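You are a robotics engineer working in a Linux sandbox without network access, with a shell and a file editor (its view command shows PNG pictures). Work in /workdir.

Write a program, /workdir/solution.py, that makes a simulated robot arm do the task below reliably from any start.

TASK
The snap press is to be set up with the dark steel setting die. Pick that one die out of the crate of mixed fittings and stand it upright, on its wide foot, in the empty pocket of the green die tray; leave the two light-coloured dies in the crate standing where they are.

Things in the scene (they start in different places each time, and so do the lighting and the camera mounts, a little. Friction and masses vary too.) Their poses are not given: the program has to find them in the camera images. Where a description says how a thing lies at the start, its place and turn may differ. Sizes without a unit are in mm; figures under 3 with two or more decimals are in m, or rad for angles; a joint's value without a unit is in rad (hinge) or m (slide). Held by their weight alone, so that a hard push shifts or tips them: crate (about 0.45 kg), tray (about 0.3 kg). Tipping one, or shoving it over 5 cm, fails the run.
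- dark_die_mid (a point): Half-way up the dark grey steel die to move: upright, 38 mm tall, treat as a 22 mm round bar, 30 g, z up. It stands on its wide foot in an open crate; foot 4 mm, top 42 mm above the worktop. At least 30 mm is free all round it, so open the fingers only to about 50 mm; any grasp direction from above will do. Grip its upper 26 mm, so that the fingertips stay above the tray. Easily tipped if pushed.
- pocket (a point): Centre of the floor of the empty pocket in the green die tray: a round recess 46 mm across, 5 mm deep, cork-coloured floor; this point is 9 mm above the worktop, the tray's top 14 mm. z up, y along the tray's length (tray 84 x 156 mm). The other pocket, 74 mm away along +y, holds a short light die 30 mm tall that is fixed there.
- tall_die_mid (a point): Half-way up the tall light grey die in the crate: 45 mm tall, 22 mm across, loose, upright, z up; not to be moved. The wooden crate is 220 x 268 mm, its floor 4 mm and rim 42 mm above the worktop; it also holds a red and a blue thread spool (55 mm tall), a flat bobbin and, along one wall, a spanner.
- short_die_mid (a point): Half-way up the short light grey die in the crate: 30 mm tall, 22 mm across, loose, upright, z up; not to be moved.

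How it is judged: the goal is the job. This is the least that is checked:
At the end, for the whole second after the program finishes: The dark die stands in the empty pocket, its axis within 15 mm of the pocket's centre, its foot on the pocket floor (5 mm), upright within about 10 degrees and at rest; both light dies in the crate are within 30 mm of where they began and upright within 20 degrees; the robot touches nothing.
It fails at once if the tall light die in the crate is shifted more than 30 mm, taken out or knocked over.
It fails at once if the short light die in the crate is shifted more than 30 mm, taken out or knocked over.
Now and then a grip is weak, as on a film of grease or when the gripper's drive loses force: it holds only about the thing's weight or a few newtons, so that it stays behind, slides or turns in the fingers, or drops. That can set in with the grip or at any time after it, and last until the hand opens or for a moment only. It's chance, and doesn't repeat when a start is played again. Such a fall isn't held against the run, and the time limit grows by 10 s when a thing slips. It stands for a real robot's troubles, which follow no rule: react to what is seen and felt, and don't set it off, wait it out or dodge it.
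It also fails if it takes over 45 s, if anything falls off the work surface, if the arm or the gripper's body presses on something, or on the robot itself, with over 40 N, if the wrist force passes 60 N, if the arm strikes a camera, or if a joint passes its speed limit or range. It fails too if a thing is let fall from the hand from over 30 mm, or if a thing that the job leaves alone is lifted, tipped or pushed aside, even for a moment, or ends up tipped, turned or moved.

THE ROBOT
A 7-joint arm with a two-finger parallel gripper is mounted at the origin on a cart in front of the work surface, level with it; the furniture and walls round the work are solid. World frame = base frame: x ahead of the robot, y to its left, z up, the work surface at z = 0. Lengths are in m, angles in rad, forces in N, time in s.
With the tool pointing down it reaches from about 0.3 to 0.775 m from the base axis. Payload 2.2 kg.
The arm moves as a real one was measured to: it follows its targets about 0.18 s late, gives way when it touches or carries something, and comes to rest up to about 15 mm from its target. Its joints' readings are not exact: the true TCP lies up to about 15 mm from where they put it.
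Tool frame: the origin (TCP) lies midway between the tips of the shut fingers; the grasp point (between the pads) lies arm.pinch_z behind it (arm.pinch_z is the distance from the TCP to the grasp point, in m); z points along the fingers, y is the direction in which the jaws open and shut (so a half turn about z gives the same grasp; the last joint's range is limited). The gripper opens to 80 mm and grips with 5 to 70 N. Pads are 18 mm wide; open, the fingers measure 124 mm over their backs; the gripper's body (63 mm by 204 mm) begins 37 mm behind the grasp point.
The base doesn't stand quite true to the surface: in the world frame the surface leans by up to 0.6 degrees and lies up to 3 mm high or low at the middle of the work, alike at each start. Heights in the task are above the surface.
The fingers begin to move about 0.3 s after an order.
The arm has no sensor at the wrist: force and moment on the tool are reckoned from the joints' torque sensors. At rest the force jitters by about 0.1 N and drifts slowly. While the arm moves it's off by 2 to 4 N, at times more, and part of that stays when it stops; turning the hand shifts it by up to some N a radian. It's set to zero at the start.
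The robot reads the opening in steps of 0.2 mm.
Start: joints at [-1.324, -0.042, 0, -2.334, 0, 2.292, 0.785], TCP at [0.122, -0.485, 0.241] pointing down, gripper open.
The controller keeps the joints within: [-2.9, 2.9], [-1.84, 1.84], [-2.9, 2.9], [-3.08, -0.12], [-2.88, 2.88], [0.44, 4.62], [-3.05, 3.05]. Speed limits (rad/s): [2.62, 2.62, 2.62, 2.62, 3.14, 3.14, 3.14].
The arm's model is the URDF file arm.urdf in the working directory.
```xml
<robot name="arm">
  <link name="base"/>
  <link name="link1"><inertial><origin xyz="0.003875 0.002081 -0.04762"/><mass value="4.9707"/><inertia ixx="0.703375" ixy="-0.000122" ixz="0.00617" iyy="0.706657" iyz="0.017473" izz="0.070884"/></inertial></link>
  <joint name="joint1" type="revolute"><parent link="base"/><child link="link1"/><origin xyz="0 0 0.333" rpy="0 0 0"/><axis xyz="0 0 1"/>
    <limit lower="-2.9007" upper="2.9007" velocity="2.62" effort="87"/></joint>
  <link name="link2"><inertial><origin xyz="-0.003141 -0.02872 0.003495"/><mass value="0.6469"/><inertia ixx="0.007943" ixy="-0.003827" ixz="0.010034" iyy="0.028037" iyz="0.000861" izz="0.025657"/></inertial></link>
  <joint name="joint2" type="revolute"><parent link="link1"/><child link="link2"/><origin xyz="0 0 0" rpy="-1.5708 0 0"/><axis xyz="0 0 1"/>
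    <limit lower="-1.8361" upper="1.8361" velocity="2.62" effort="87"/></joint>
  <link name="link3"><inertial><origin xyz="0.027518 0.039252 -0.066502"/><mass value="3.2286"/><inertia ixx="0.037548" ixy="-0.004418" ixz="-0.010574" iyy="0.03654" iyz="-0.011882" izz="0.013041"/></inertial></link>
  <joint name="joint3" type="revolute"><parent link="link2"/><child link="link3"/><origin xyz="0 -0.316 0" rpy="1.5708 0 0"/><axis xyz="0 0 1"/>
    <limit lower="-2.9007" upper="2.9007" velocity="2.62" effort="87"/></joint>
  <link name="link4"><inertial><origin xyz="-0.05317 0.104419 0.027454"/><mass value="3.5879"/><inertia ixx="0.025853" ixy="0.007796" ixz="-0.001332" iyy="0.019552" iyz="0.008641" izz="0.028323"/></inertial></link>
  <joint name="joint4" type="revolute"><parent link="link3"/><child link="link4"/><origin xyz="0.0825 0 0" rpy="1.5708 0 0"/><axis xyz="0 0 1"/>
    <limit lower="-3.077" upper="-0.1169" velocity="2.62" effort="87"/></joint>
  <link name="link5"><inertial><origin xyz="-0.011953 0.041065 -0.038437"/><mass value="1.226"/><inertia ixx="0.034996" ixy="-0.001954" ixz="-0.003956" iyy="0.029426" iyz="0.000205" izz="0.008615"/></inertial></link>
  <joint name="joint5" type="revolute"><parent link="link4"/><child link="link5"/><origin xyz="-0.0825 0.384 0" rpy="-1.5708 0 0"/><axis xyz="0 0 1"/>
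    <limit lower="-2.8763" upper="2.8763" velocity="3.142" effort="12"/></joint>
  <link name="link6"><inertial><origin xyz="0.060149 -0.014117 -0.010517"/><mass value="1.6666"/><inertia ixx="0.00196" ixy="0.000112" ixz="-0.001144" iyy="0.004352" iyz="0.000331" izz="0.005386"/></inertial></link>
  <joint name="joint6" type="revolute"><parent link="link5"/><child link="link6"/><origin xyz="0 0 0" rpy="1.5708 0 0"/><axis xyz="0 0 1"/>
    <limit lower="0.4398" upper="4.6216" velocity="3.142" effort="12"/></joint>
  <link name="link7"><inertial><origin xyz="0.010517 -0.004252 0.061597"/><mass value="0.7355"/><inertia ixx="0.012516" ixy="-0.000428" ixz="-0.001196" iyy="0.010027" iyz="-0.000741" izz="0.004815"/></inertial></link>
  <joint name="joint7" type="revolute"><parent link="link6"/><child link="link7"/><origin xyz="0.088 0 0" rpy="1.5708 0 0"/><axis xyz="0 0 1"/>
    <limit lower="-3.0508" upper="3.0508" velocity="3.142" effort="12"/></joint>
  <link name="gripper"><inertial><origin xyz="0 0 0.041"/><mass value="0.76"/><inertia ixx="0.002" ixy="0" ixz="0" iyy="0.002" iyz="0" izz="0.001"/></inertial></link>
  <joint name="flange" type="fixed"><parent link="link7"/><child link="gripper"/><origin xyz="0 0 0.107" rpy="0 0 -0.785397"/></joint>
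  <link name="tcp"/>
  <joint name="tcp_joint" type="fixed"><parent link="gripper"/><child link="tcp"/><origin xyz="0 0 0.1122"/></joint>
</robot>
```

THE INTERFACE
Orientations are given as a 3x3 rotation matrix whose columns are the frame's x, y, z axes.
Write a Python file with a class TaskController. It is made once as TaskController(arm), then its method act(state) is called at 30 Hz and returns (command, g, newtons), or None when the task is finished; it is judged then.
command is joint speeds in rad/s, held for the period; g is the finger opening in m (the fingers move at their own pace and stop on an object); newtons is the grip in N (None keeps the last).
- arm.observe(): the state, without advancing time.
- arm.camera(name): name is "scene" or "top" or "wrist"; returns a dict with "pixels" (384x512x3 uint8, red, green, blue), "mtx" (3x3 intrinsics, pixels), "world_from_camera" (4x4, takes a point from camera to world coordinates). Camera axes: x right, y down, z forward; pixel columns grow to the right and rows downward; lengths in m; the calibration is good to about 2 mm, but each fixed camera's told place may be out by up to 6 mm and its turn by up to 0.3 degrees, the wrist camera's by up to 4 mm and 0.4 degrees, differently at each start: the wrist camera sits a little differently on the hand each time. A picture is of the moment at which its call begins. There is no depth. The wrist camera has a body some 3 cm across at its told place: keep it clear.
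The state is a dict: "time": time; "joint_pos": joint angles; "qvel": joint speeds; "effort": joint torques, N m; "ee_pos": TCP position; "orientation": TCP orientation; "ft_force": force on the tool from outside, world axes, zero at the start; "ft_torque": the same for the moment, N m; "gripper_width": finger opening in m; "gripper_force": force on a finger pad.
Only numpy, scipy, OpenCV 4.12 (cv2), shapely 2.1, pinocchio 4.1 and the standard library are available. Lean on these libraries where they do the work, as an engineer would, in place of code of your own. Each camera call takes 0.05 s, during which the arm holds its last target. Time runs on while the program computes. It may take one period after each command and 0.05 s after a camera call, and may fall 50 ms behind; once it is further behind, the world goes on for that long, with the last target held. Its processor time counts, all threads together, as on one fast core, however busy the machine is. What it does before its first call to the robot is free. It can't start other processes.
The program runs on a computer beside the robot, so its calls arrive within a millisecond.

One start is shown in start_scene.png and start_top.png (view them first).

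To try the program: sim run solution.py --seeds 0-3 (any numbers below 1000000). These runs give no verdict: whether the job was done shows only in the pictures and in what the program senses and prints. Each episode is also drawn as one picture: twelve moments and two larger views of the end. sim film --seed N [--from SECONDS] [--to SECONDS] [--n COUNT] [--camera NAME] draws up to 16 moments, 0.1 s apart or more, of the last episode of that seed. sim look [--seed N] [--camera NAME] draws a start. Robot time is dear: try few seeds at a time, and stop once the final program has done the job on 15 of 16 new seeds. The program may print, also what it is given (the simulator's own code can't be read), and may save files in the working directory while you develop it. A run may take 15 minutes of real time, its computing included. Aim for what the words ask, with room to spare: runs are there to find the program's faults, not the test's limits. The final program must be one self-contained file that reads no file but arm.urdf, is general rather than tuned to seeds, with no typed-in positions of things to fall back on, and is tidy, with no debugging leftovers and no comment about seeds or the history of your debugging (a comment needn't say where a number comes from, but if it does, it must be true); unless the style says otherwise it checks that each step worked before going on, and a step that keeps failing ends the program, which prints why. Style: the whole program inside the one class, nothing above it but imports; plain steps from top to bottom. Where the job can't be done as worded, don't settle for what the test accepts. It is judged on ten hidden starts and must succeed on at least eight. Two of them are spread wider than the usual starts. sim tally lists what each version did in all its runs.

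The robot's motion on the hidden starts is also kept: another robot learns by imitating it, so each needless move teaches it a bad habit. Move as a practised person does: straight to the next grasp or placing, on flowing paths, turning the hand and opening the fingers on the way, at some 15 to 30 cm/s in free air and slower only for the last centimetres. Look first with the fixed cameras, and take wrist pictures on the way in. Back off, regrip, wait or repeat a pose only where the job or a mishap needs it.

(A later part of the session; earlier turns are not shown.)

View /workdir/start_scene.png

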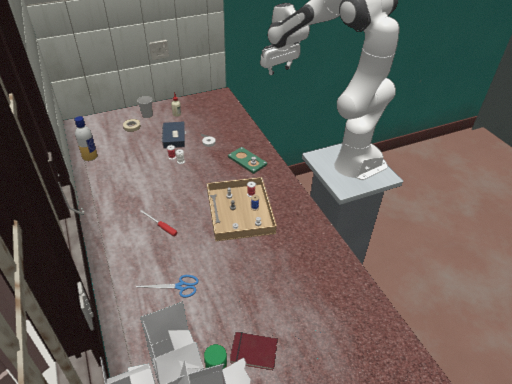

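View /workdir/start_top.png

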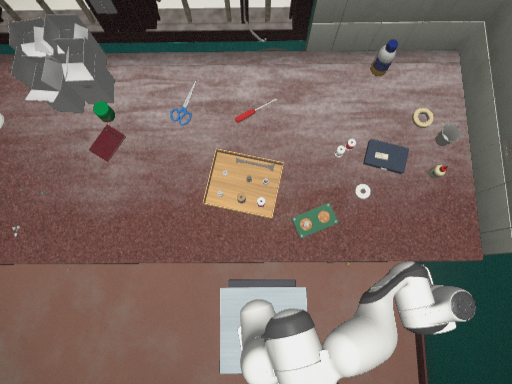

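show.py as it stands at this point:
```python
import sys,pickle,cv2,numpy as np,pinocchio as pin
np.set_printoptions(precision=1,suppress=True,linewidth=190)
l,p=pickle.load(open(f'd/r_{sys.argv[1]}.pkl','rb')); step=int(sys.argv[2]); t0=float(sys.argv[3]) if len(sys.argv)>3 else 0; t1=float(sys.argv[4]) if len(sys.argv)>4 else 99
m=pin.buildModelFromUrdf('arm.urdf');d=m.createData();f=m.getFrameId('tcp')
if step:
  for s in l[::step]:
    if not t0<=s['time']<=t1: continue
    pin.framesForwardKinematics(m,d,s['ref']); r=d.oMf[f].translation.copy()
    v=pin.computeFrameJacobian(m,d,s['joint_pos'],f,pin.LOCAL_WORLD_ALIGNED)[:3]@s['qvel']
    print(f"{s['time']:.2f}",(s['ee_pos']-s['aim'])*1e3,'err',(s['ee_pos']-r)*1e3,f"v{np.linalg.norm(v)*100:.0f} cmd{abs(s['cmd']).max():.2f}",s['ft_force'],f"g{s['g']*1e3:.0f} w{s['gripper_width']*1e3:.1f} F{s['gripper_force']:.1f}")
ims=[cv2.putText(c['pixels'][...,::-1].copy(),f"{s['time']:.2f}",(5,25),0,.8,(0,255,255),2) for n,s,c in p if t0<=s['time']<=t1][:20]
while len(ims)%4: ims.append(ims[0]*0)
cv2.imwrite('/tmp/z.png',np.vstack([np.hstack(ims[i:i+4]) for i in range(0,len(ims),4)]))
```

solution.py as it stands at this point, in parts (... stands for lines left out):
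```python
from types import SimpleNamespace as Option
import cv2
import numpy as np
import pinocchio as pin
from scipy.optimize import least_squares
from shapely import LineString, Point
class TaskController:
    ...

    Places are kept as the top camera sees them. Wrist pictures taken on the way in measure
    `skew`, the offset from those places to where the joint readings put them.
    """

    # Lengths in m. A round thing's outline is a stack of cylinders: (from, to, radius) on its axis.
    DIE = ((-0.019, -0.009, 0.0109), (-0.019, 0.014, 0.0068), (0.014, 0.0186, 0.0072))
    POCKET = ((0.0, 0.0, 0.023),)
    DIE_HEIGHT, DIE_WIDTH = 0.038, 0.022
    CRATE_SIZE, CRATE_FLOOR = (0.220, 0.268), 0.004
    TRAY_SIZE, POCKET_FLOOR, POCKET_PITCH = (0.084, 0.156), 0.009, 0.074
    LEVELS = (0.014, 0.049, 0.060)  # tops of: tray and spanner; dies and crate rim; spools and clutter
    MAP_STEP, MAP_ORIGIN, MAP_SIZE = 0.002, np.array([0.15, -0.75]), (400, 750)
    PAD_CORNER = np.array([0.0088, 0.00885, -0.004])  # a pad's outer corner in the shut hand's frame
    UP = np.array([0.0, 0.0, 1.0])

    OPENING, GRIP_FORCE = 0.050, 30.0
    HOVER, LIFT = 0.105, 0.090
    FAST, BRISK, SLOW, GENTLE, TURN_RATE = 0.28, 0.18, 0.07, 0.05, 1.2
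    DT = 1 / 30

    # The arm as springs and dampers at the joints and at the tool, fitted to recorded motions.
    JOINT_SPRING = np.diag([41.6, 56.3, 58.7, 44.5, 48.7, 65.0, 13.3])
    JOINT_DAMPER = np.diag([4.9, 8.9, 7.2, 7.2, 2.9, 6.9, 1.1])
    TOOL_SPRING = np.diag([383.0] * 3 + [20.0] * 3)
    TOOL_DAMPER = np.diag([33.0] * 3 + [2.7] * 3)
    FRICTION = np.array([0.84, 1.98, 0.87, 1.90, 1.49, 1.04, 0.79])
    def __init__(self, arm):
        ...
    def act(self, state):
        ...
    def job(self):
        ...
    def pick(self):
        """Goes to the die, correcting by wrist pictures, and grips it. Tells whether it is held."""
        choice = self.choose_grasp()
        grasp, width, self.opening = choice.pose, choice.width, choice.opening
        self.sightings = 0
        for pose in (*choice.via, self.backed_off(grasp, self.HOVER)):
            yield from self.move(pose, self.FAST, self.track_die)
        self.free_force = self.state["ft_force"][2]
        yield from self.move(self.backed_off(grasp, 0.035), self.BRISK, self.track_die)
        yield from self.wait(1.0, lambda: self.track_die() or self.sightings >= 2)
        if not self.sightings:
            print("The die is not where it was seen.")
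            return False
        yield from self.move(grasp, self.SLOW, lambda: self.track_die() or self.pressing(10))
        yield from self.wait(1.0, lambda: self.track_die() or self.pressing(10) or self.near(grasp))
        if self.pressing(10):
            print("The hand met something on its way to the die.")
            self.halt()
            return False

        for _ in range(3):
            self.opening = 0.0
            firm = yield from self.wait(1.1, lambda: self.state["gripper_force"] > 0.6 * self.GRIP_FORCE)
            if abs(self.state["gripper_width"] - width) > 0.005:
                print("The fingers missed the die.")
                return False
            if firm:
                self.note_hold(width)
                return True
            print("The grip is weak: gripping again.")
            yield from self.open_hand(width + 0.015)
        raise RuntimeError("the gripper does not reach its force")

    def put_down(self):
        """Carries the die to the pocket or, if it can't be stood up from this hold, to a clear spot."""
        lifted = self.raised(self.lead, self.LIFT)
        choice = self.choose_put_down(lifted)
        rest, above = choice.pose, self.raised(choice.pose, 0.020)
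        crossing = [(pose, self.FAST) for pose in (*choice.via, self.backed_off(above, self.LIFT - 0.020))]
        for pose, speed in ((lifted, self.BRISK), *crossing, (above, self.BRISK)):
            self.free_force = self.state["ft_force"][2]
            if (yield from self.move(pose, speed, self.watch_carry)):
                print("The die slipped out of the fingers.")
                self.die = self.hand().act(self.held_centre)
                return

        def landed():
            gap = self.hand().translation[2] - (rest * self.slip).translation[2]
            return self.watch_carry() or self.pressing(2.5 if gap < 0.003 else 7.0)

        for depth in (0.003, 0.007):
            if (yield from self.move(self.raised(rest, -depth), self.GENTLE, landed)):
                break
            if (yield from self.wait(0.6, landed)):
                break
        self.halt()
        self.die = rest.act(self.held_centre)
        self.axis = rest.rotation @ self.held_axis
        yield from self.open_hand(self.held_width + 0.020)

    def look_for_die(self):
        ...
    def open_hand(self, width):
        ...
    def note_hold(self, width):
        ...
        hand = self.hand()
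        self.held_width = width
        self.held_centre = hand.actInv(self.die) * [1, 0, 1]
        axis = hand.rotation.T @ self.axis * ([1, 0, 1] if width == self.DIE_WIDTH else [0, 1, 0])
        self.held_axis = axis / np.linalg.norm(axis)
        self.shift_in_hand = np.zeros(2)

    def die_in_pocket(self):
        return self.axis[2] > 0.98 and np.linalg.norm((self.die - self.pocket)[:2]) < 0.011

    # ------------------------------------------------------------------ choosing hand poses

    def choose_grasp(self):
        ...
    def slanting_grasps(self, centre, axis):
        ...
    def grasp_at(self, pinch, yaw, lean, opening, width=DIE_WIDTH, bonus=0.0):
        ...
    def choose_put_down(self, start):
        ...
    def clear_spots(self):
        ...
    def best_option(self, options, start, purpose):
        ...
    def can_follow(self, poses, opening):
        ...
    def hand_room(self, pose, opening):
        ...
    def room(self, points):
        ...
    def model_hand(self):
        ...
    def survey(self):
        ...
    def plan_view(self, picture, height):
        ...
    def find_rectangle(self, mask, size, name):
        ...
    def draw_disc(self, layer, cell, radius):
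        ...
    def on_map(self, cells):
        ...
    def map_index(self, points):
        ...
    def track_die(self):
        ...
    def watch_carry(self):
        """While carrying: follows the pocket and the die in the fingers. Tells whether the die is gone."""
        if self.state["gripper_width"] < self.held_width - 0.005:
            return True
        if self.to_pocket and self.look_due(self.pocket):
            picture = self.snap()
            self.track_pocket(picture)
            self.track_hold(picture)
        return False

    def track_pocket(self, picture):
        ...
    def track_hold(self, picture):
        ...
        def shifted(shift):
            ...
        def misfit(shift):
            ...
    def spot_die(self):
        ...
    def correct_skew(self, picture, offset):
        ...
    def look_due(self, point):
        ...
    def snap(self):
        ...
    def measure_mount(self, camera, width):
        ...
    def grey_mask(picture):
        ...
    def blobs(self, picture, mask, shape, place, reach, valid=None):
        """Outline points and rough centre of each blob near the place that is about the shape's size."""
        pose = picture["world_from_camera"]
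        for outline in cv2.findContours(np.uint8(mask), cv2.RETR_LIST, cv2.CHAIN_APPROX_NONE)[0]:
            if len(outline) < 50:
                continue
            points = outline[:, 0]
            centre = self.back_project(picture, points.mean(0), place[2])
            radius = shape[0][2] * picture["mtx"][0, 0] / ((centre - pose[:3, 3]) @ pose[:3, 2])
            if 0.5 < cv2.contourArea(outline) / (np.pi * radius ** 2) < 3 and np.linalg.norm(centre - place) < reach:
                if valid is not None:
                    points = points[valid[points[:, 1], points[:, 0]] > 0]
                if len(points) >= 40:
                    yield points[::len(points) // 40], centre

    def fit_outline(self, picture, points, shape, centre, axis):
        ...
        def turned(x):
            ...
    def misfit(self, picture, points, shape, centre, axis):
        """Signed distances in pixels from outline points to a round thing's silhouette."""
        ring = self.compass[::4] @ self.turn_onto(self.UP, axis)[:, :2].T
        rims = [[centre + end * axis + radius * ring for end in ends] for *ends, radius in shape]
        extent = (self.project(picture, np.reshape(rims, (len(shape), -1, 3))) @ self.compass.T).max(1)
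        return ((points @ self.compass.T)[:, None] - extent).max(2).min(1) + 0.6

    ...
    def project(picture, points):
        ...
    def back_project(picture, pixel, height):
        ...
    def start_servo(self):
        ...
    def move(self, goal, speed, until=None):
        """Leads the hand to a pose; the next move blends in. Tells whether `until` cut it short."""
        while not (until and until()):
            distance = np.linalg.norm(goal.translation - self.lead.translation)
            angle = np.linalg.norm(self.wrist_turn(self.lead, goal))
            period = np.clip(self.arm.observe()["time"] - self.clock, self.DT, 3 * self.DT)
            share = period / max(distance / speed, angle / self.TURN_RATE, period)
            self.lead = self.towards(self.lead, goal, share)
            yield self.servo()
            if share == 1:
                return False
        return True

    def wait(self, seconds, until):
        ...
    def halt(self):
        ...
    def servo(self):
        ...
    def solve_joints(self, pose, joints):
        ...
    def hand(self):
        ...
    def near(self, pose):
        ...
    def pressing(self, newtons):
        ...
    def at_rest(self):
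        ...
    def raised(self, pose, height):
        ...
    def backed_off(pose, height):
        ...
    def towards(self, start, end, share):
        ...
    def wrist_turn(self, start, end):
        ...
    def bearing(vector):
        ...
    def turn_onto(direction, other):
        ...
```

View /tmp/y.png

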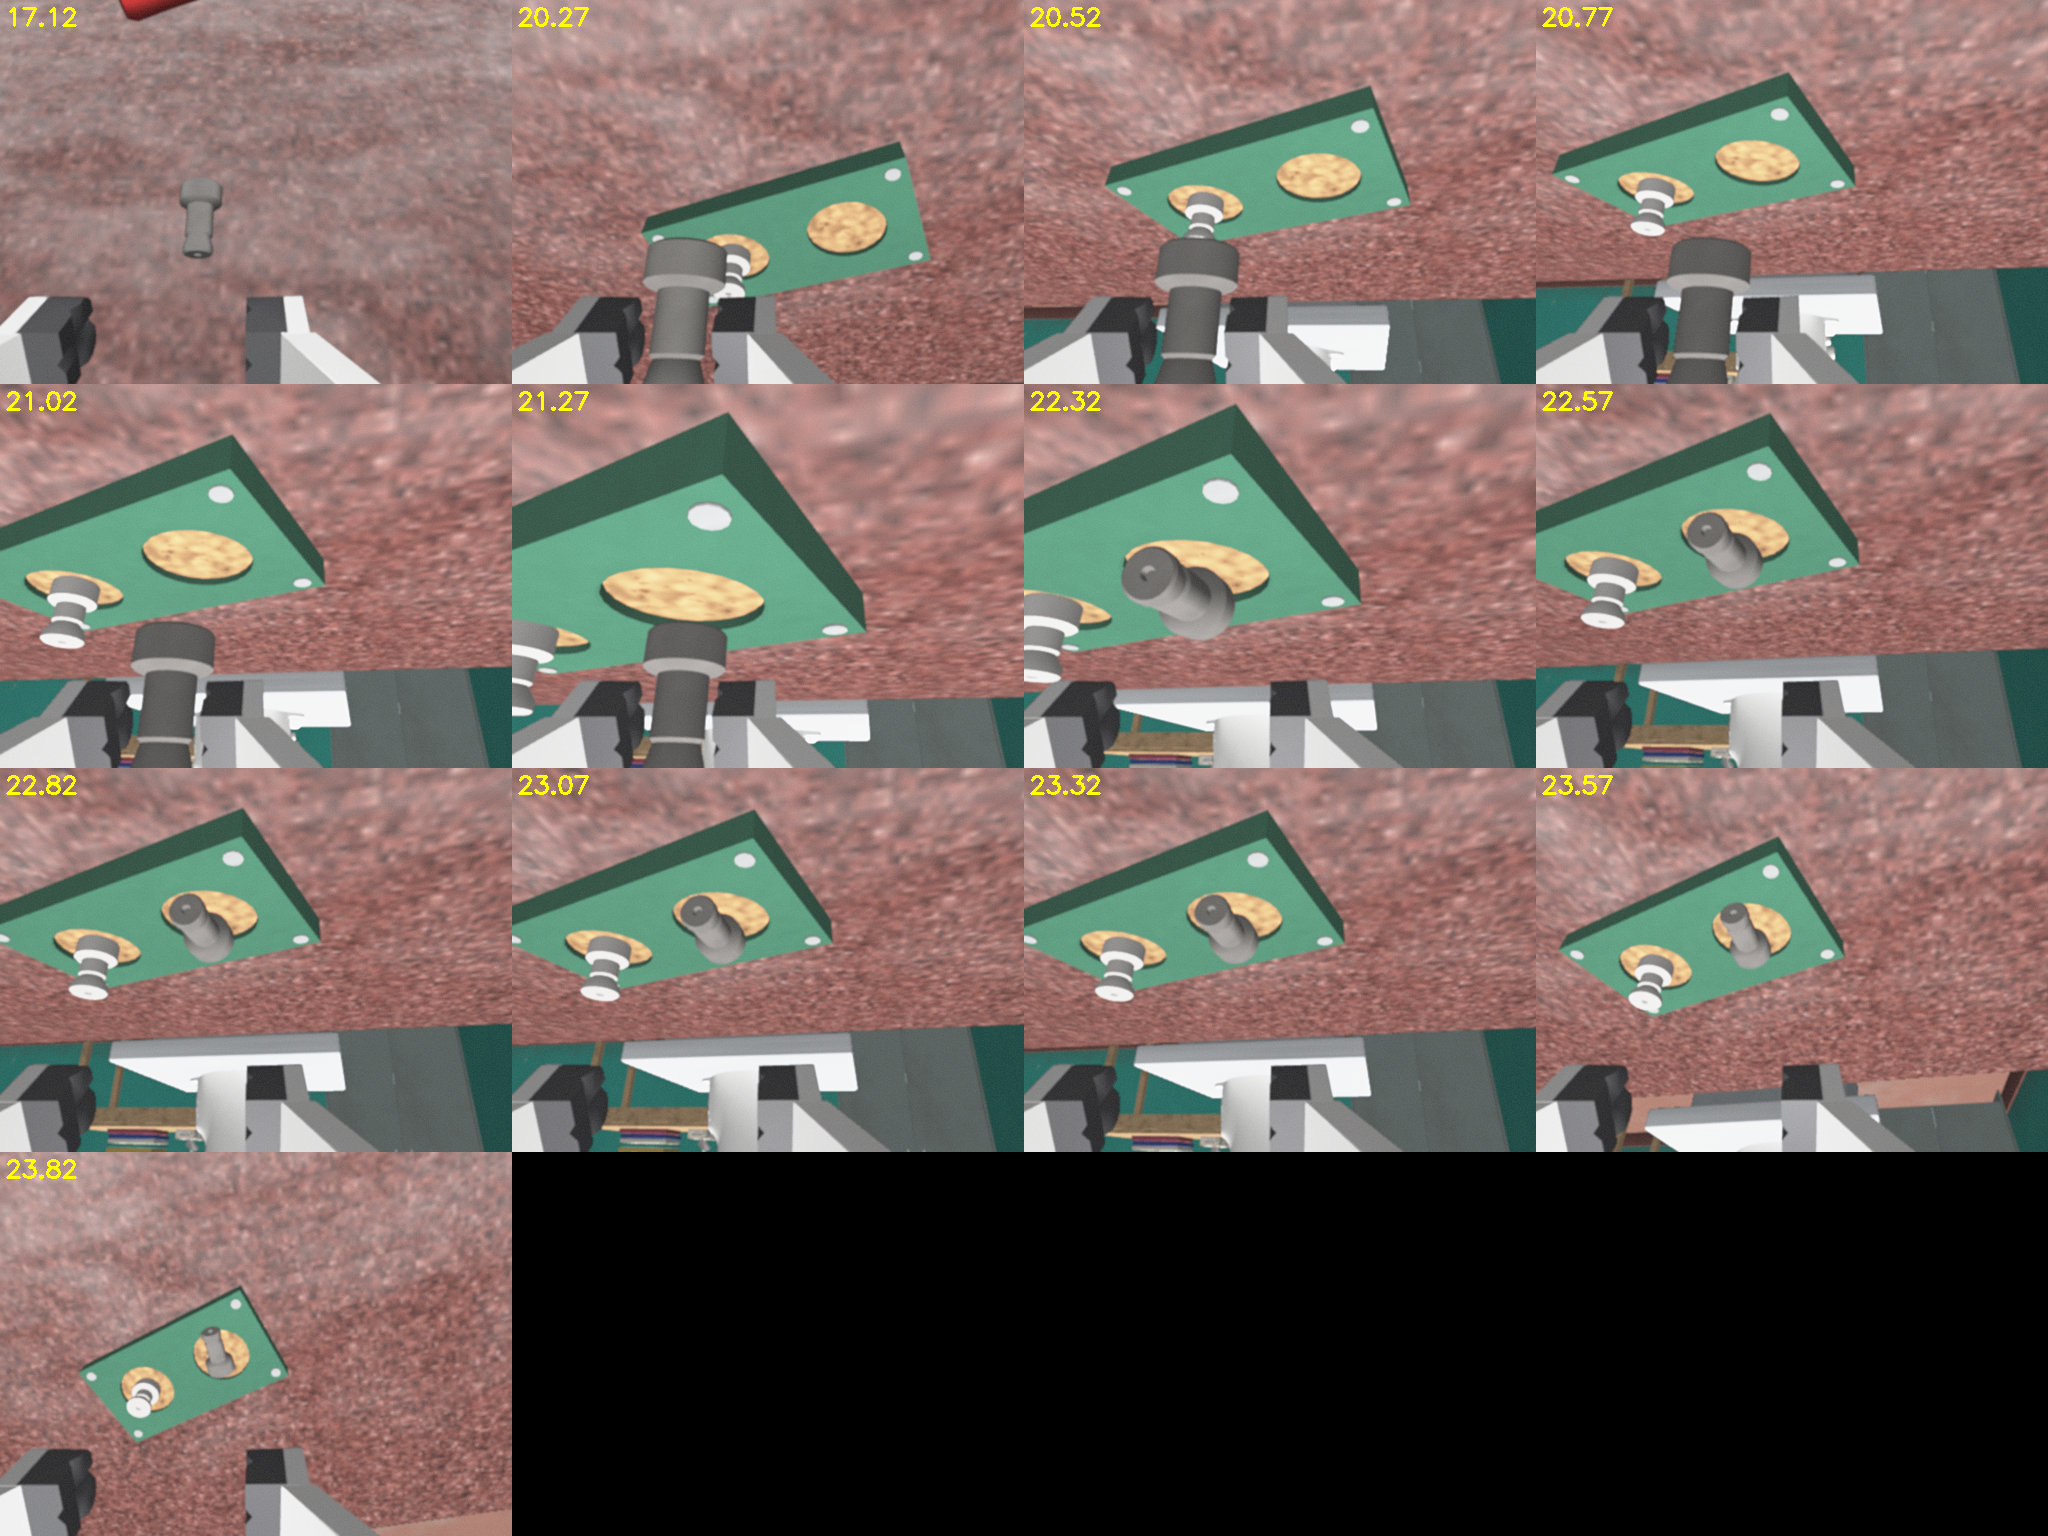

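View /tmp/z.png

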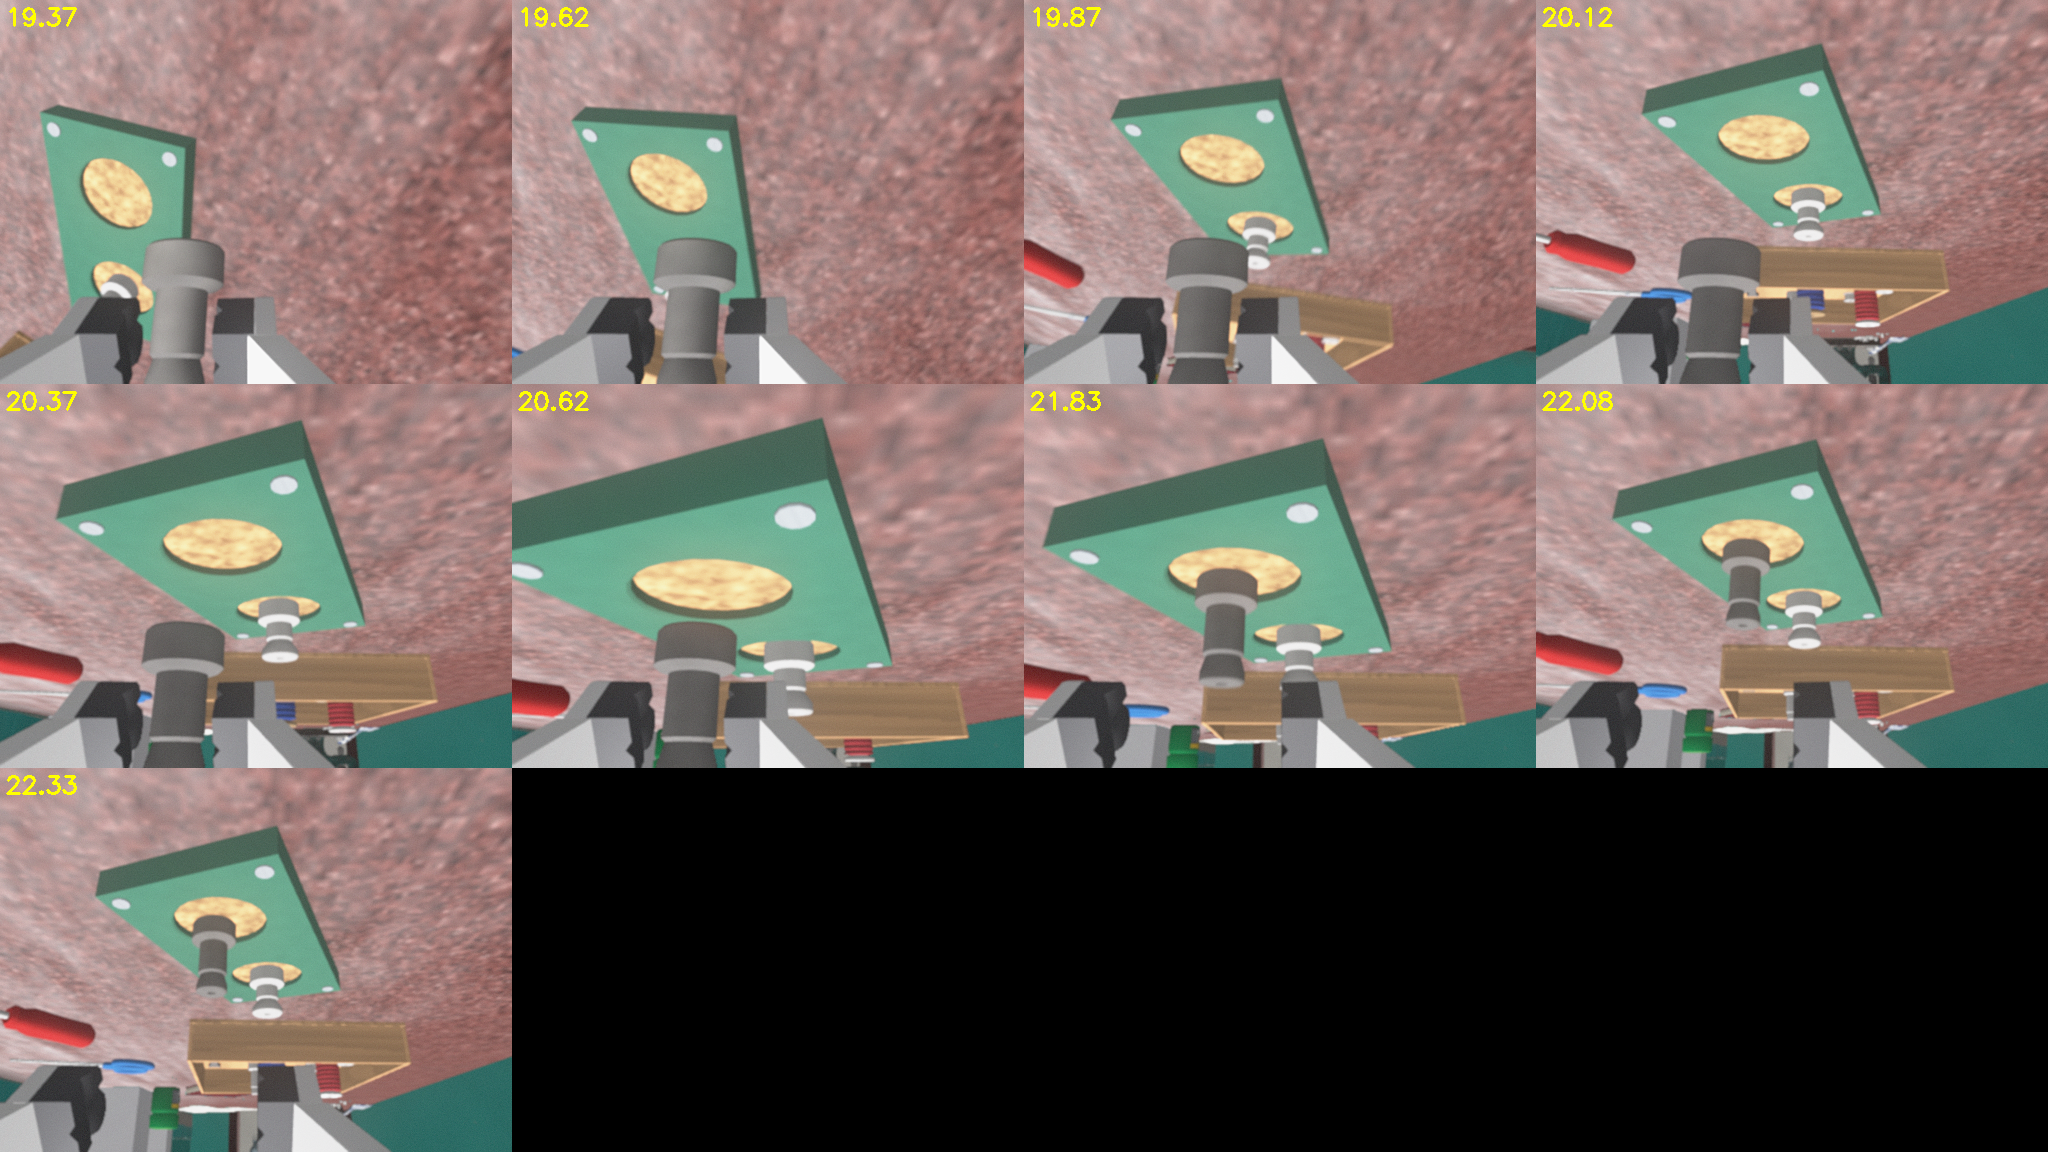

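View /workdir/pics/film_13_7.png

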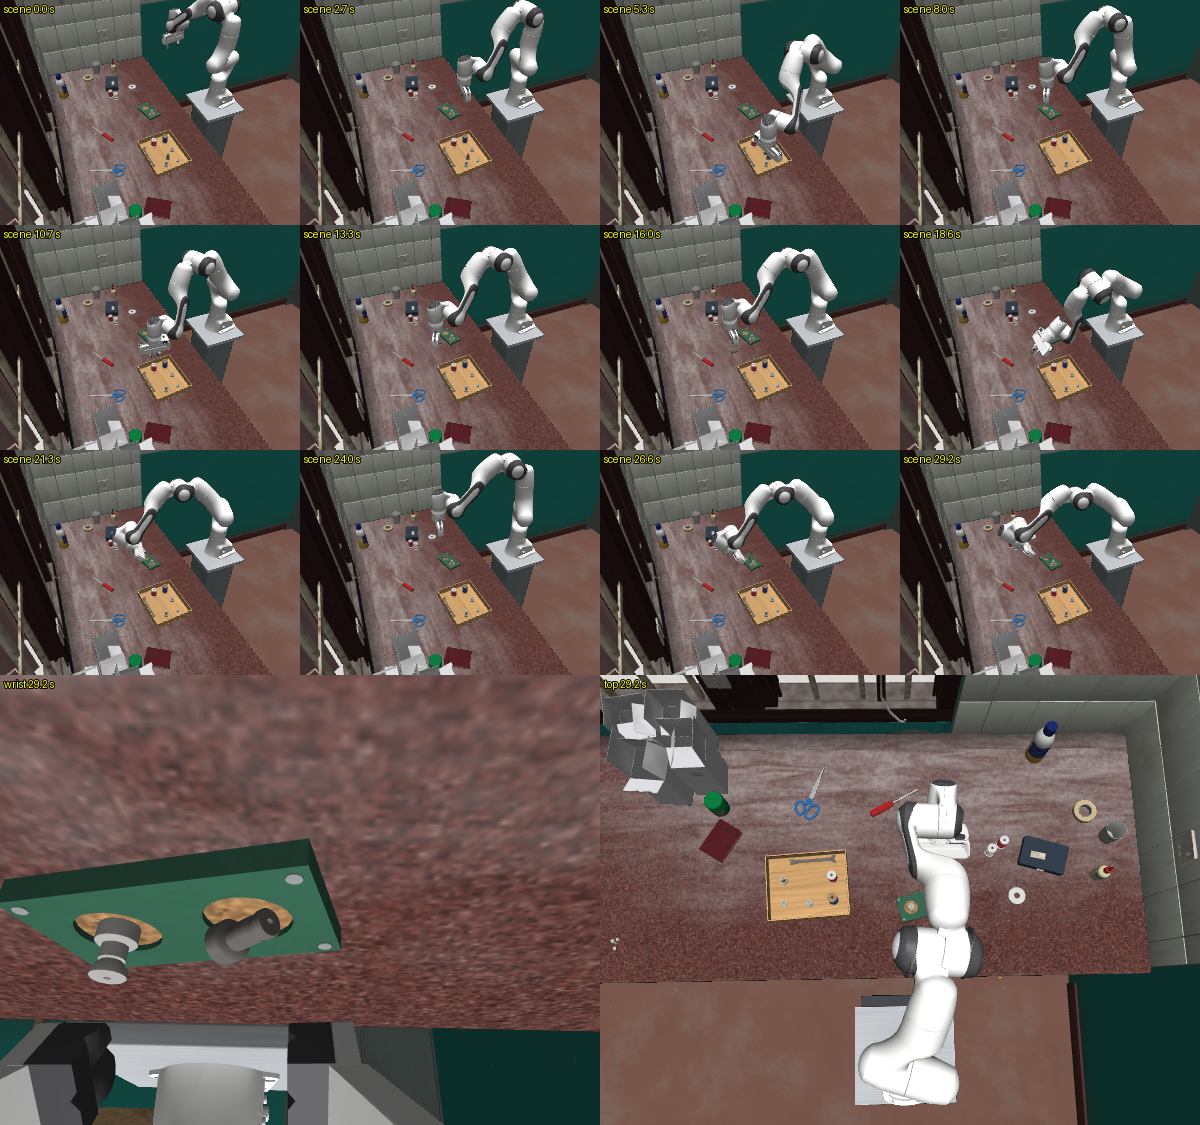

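```bash
cd /workdir; cat > /tmp/l.py <<'E'
import sys;sys.path[:0]=['.']
import pickle,cv2,numpy as np
from scipy.optimize import least_squares
from solution import TaskController as T
np.set_printoptions(precision=1,suppress=True,linewidth=170)
class A:
    pinch_z=.0088
    def camera(s,n): return s.c
    def observe(s): return s.st
obs=[]
for k,t0,t1 in((1,6,8),(3,6,8.2),(4,6,8.7),(6,6,8.2),(7,20.4,21.5),(9,19.8,21)):
    L,P=pickle.load(open(f'd/r_{k}.pkl','rb')); a=A();t=T(a);_,a.st,a.c=P[0];t.state=a.st;t.start_servo();t.survey()
    for n,st,c in P[1:]:
        a.st,a.c,t.state=st,c,st;pic=t.snap()
        if t0<st['time']<t1 and st['gripper_width']<.025:
            r,g,b=cv2.split(cv2.GaussianBlur(pic["pixels"],(0,0),0.8).astype('f4'))
            for pts,s in t.blobs(pic,(r>g)&(r>1.25*b),t.POCKET,t.pocket+[.005,-.005,.008],.035,cv2.dilate(np.uint8(g>1.2*r),np.ones((7,7)))): obs.append((k,pic,pts,s))
def m(o,c,x): return np.maximum(t.misfit(o[1],o[2],((0,0,x[0]),),c,t.UP),t.misfit(o[1],o[2],((x[1],x[1],x[2]),),c,t.UP))
s=least_squares(lambda x:np.r_[np.concatenate([m(o,x[3+3*i:6+3*i],x) for i,o in enumerate(obs)]),(x[0]-.023)*1e5],np.r_[.023,.005,.023,np.concatenate([o[3] for o in obs])],x_scale=1e-3,loss='soft_l1');print(s.x[:3]*1e3,s.fun.std())
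for o in obs:
    print(o[0],end=' ')
    for x in((.023,0,.023),(.023,.005,.023),s.x[:3]):
        f=least_squares(lambda c:m(o,c,x),o[3],x_scale=1e-3,loss='cauchy');print(f.x*1e3,round(f.fun.std(),2),end=' | ')
    print()
E
python /tmp/l.py
```

```text
[23.   3.5 22.9] 0.4112280568696532
1 [ 436.7 -169.5   18.6] 0.43 | [ 438.5 -166.9   23. ] 0.6 | [ 438.  -167.6   21.8] 0.46 | 
1 [ 435.9 -169.2   17.9] 0.47 | [ 437.3 -167.7   21. ] 0.61 | [ 436.9 -168.1   20.2] 0.49 | 
1 [ 435.1 -168.9   17.4] 0.8 | [ 436.6 -167.6   18. ] 0.63 | [ 436.2 -168.    17.7] 0.53 | 
3 [ 530.7 -254.1   17.2] 0.45 | [ 533.4 -252.2   22. ] 0.55 | [ 532.7 -252.7   20.7] 0.43 | 
3 [ 529.7 -253.7   16.8] 0.44 | [ 531.2 -253.6   19.5] 0.37 | [ 530.9 -253.6   18.9] 0.33 | 
3 [ 529.1 -252.5   16.5] 0.65 | [ 530.7 -252.7   18. ] 0.47 | [ 530.3 -252.7   17.7] 0.44 | 
3 [ 528.6 -251.5   16.6] 0.95 | [ 530.3 -251.7   17.2] 0.38 | [ 529.9 -251.6   17. ] 0.4 | 
4 [ 443.4 -299.    18.4] 0.35 | [ 443.8 -298.8   19.6] 0.39 | [ 443.7 -298.8   19.5] 0.37 | 
4 [ 441.5 -299.8   18.6] 0.33 | [ 441.5 -300.    19.1] 0.31 | [ 441.5 -300.    19.1] 0.31 | 
4 [ 440.3 -298.8   16. ] 0.53 | [ 440.2 -300.4   18.9] 0.38 | [ 440.2 -300.1   18.3] 0.36 | 
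4 [ 440.4 -297.3   16.3] 0.69 | [ 440.2 -299.3   18.1] 0.35 | [ 440.3 -298.8   17.7] 0.3 | 
6 [ 449.9 -187.4   17.5] 0.48 | [ 452.4 -185.1   22.3] 0.45 | [ 451.7 -185.7   21. ] 0.34 | 
6 [ 448.7 -187.4   17.7] 0.46 | [ 450.5 -187.    20.6] 0.46 | [ 450.1 -187.1   19.9] 0.39 | 
6 [ 448.  -186.3   16.9] 0.7 | [ 449.9 -186.2   18.7] 0.44 | [ 449.4 -186.3   18.3] 0.4 | 
6 [ 447.7 -185.8   17. ] 1.09 | [ 449.6 -185.6   17.6] 0.5 | [ 449.1 -185.7   17.3] 0.51 | 
9 [ 646.1 -130.7    4.5] 1.31 | [ 642.7 -149.1   16.6] 0.43 | [ 643.6 -144.3   13.6] 0.43 |
```

```bash
cd /workdir; python - <<'E'
s=open('solution.py').read()
def R(a,b):
    global s
    assert s.count(a)==1,a
    s=s.replace(a,b)
R('''            radius = shape[0][2] * picture["mtx"][0, 0] / ((centre - pose[:3, 3]) @ pose[:3, 2])
            if 0.5 < cv2.contourArea(outline) / (np.pi * radius ** 2) < 3 and np.linalg.norm(centre - place) < reach:
''','''            ray = centre - pose[:3, 3]
            radius = shape[0][2] * picture["mtx"][0, 0] / (ray @ pose[:3, 2])
            aside = np.linalg.norm(np.cross(centre - place, ray)) / np.linalg.norm(ray)
            if radius > 0 and 0.2 < cv2.contourArea(outline) / (np.pi * radius ** 2) < 3 and aside < reach:
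''')
R("POCKET = ((0.0, 0.0, 0.023),)","POCKET = ((0.0, 0.0, 0.023), (0.004, 0.004, 0.023))  # the floor, and the rim that it is seen through")
R('''        return ((points @ self.compass.T)[:, None] - extent).max(2).min(1) + 0.6''',
'''        distances = ((points @ self.compass.T)[:, None] - extent).max(2)
        return (distances.max(1) if shape is self.POCKET else distances.min(1)) + 0.6''')
R('''            self.lead = self.towards(self.lead, goal, share)
''','''            joints, _ = self.solve_joints(self.towards(self.lead, goal, share) * self.slip, self.trail[-1])
            haste = np.abs(joints - self.solve_joints(self.lead * self.slip, self.trail[-1])[0]).max() / period
            share /= max(haste / self.JOINT_RATE, 1)
            self.lead = self.towards(self.lead, goal, share)
''')
R('''            angle = np.linalg.norm(self.wrist_turn(self.lead, goal))
''','''            angle = np.linalg.norm(self.wrist_turn(self.lead, goal))
''')
R('''    FAST, BRISK, SLOW, GENTLE, TURN_RATE = 0.28, 0.18, 0.07, 0.05, 1.2
''','''    FAST, BRISK, SLOW, GENTLE = 0.28, 0.18, 0.07, 0.05  # m/s
    TURN_RATE, JOINT_RATE = 1.2, 1.1  # rad/s
''')
a=s.index("        for pose, speed in ((lifted"); b=s.index("        self.halt()\n        self.die = rest.act")
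s=s[:a]+'''        for pose, speed in ((lifted, self.BRISK), *crossing, (above, self.BRISK)):
            self.free_force = self.state["ft_force"][2]
            yield from self.move(pose, speed, self.watch_carry)

        def landed():
            gap = self.hand().translation[2] - (rest * self.slip).translation[2]
            return self.watch_carry() or self.pressing(2.5 if gap < 0.003 else 7.0)

        for depth in (0.004, 0.008):
            if (yield from self.move(self.raised(rest, -depth), self.GENTLE, landed)):
                break
            if (yield from self.wait(0.6, landed)):
                break
        if self.die_lost():
            print("The die slipped out of the fingers.")
            self.die = self.hand().act(self.held_centre)
            return
'''+s[b:]
R('''        if self.state["gripper_width"] < self.held_width - 0.005:
            return True''','''        if self.die_lost():
            return True''')
R('''    def die_in_pocket(self):''','''    def die_lost(self):
        return self.state["gripper_width"] < self.held_width - 0.005

    def die_in_pocket(self):''')
open('solution.py','w').write(s)
E
sed -i 's/t.misfit(o\[1\],o\[2\],((0,0,x\[0\]),),c,t.UP),t.misfit/t.misfit(o[1],o[2],((0,0,x[0]),),c,t.UP),t.misfit/' /tmp/l.py; python /tmp/l.py | tail -12; python show.py 7 0 5 16
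```

View /tmp/z.png

```text
6 [ 448.7 -187.4   17.7] 0.46 | [ 450.5 -187.    20.6] 0.46 | [ 449.8 -187.2   19.4] 0.43 | 
6 [ 448.  -186.3   16.9] 0.7 | [ 449.9 -186.2   18.7] 0.44 | [ 449.2 -186.3   17.9] 0.44 | 
6 [ 447.7 -185.8   17. ] 1.09 | [ 449.6 -185.6   17.6] 0.5 | [ 448.9 -185.7   17. ] 0.57 | 
7 [ 493.9 -120.2    7.1] 1.27 | [ 513.  -121.9   18.9] 0.61 | [ 509.6 -121.6   16.8] 0.56 | 
7 [ 488.9 -116.3    4.3] 1.4 | [ 511.6 -123.9   17.7] 0.61 | [ 507.8 -122.6   15.4] 0.54 | 
7 [ 487.6 -113.4    4.2] 2.19 | [ 509.3 -122.2   15.9] 0.53 | [ 506.3 -120.9   14.3] 0.49 | 
7 [ 545.3 -143.8   52.8] 2.25 | [ 577.1 -167.6   57.1] 6.83 | [ 576.8 -167.6   57.6] 3.48 | 
7 [ 484.4 -109.     5.7] 4.34 | [ 507.6 -119.9   14.7] 0.64 | [ 505.1 -118.7   13.8] 0.76 | 
9 [ 646.1 -130.7    4.5] 1.31 | [ 642.7 -149.1   16.6] 0.43 | [ 643.3 -145.9   14.5] 0.37 | 
9 [ 644.2 -127.1    2.2] 1.61 | [ 642.6 -146.6   13.2] 0.39 | [ 642.9 -143.4   11.4] 0.4 | 
9 [ 643.1 -140.8   15.5] 2.27 | [ 642.9 -144.2   13. ] 0.56 | [ 643.2 -142.1   12.3] 0.54 | 
9 [ 642.9 -143.5   19.1] 3.42 | [ 643.  -143.8   14.3] 0.8 | [ 643.1 -142.4   14.2] 0.95 |
```

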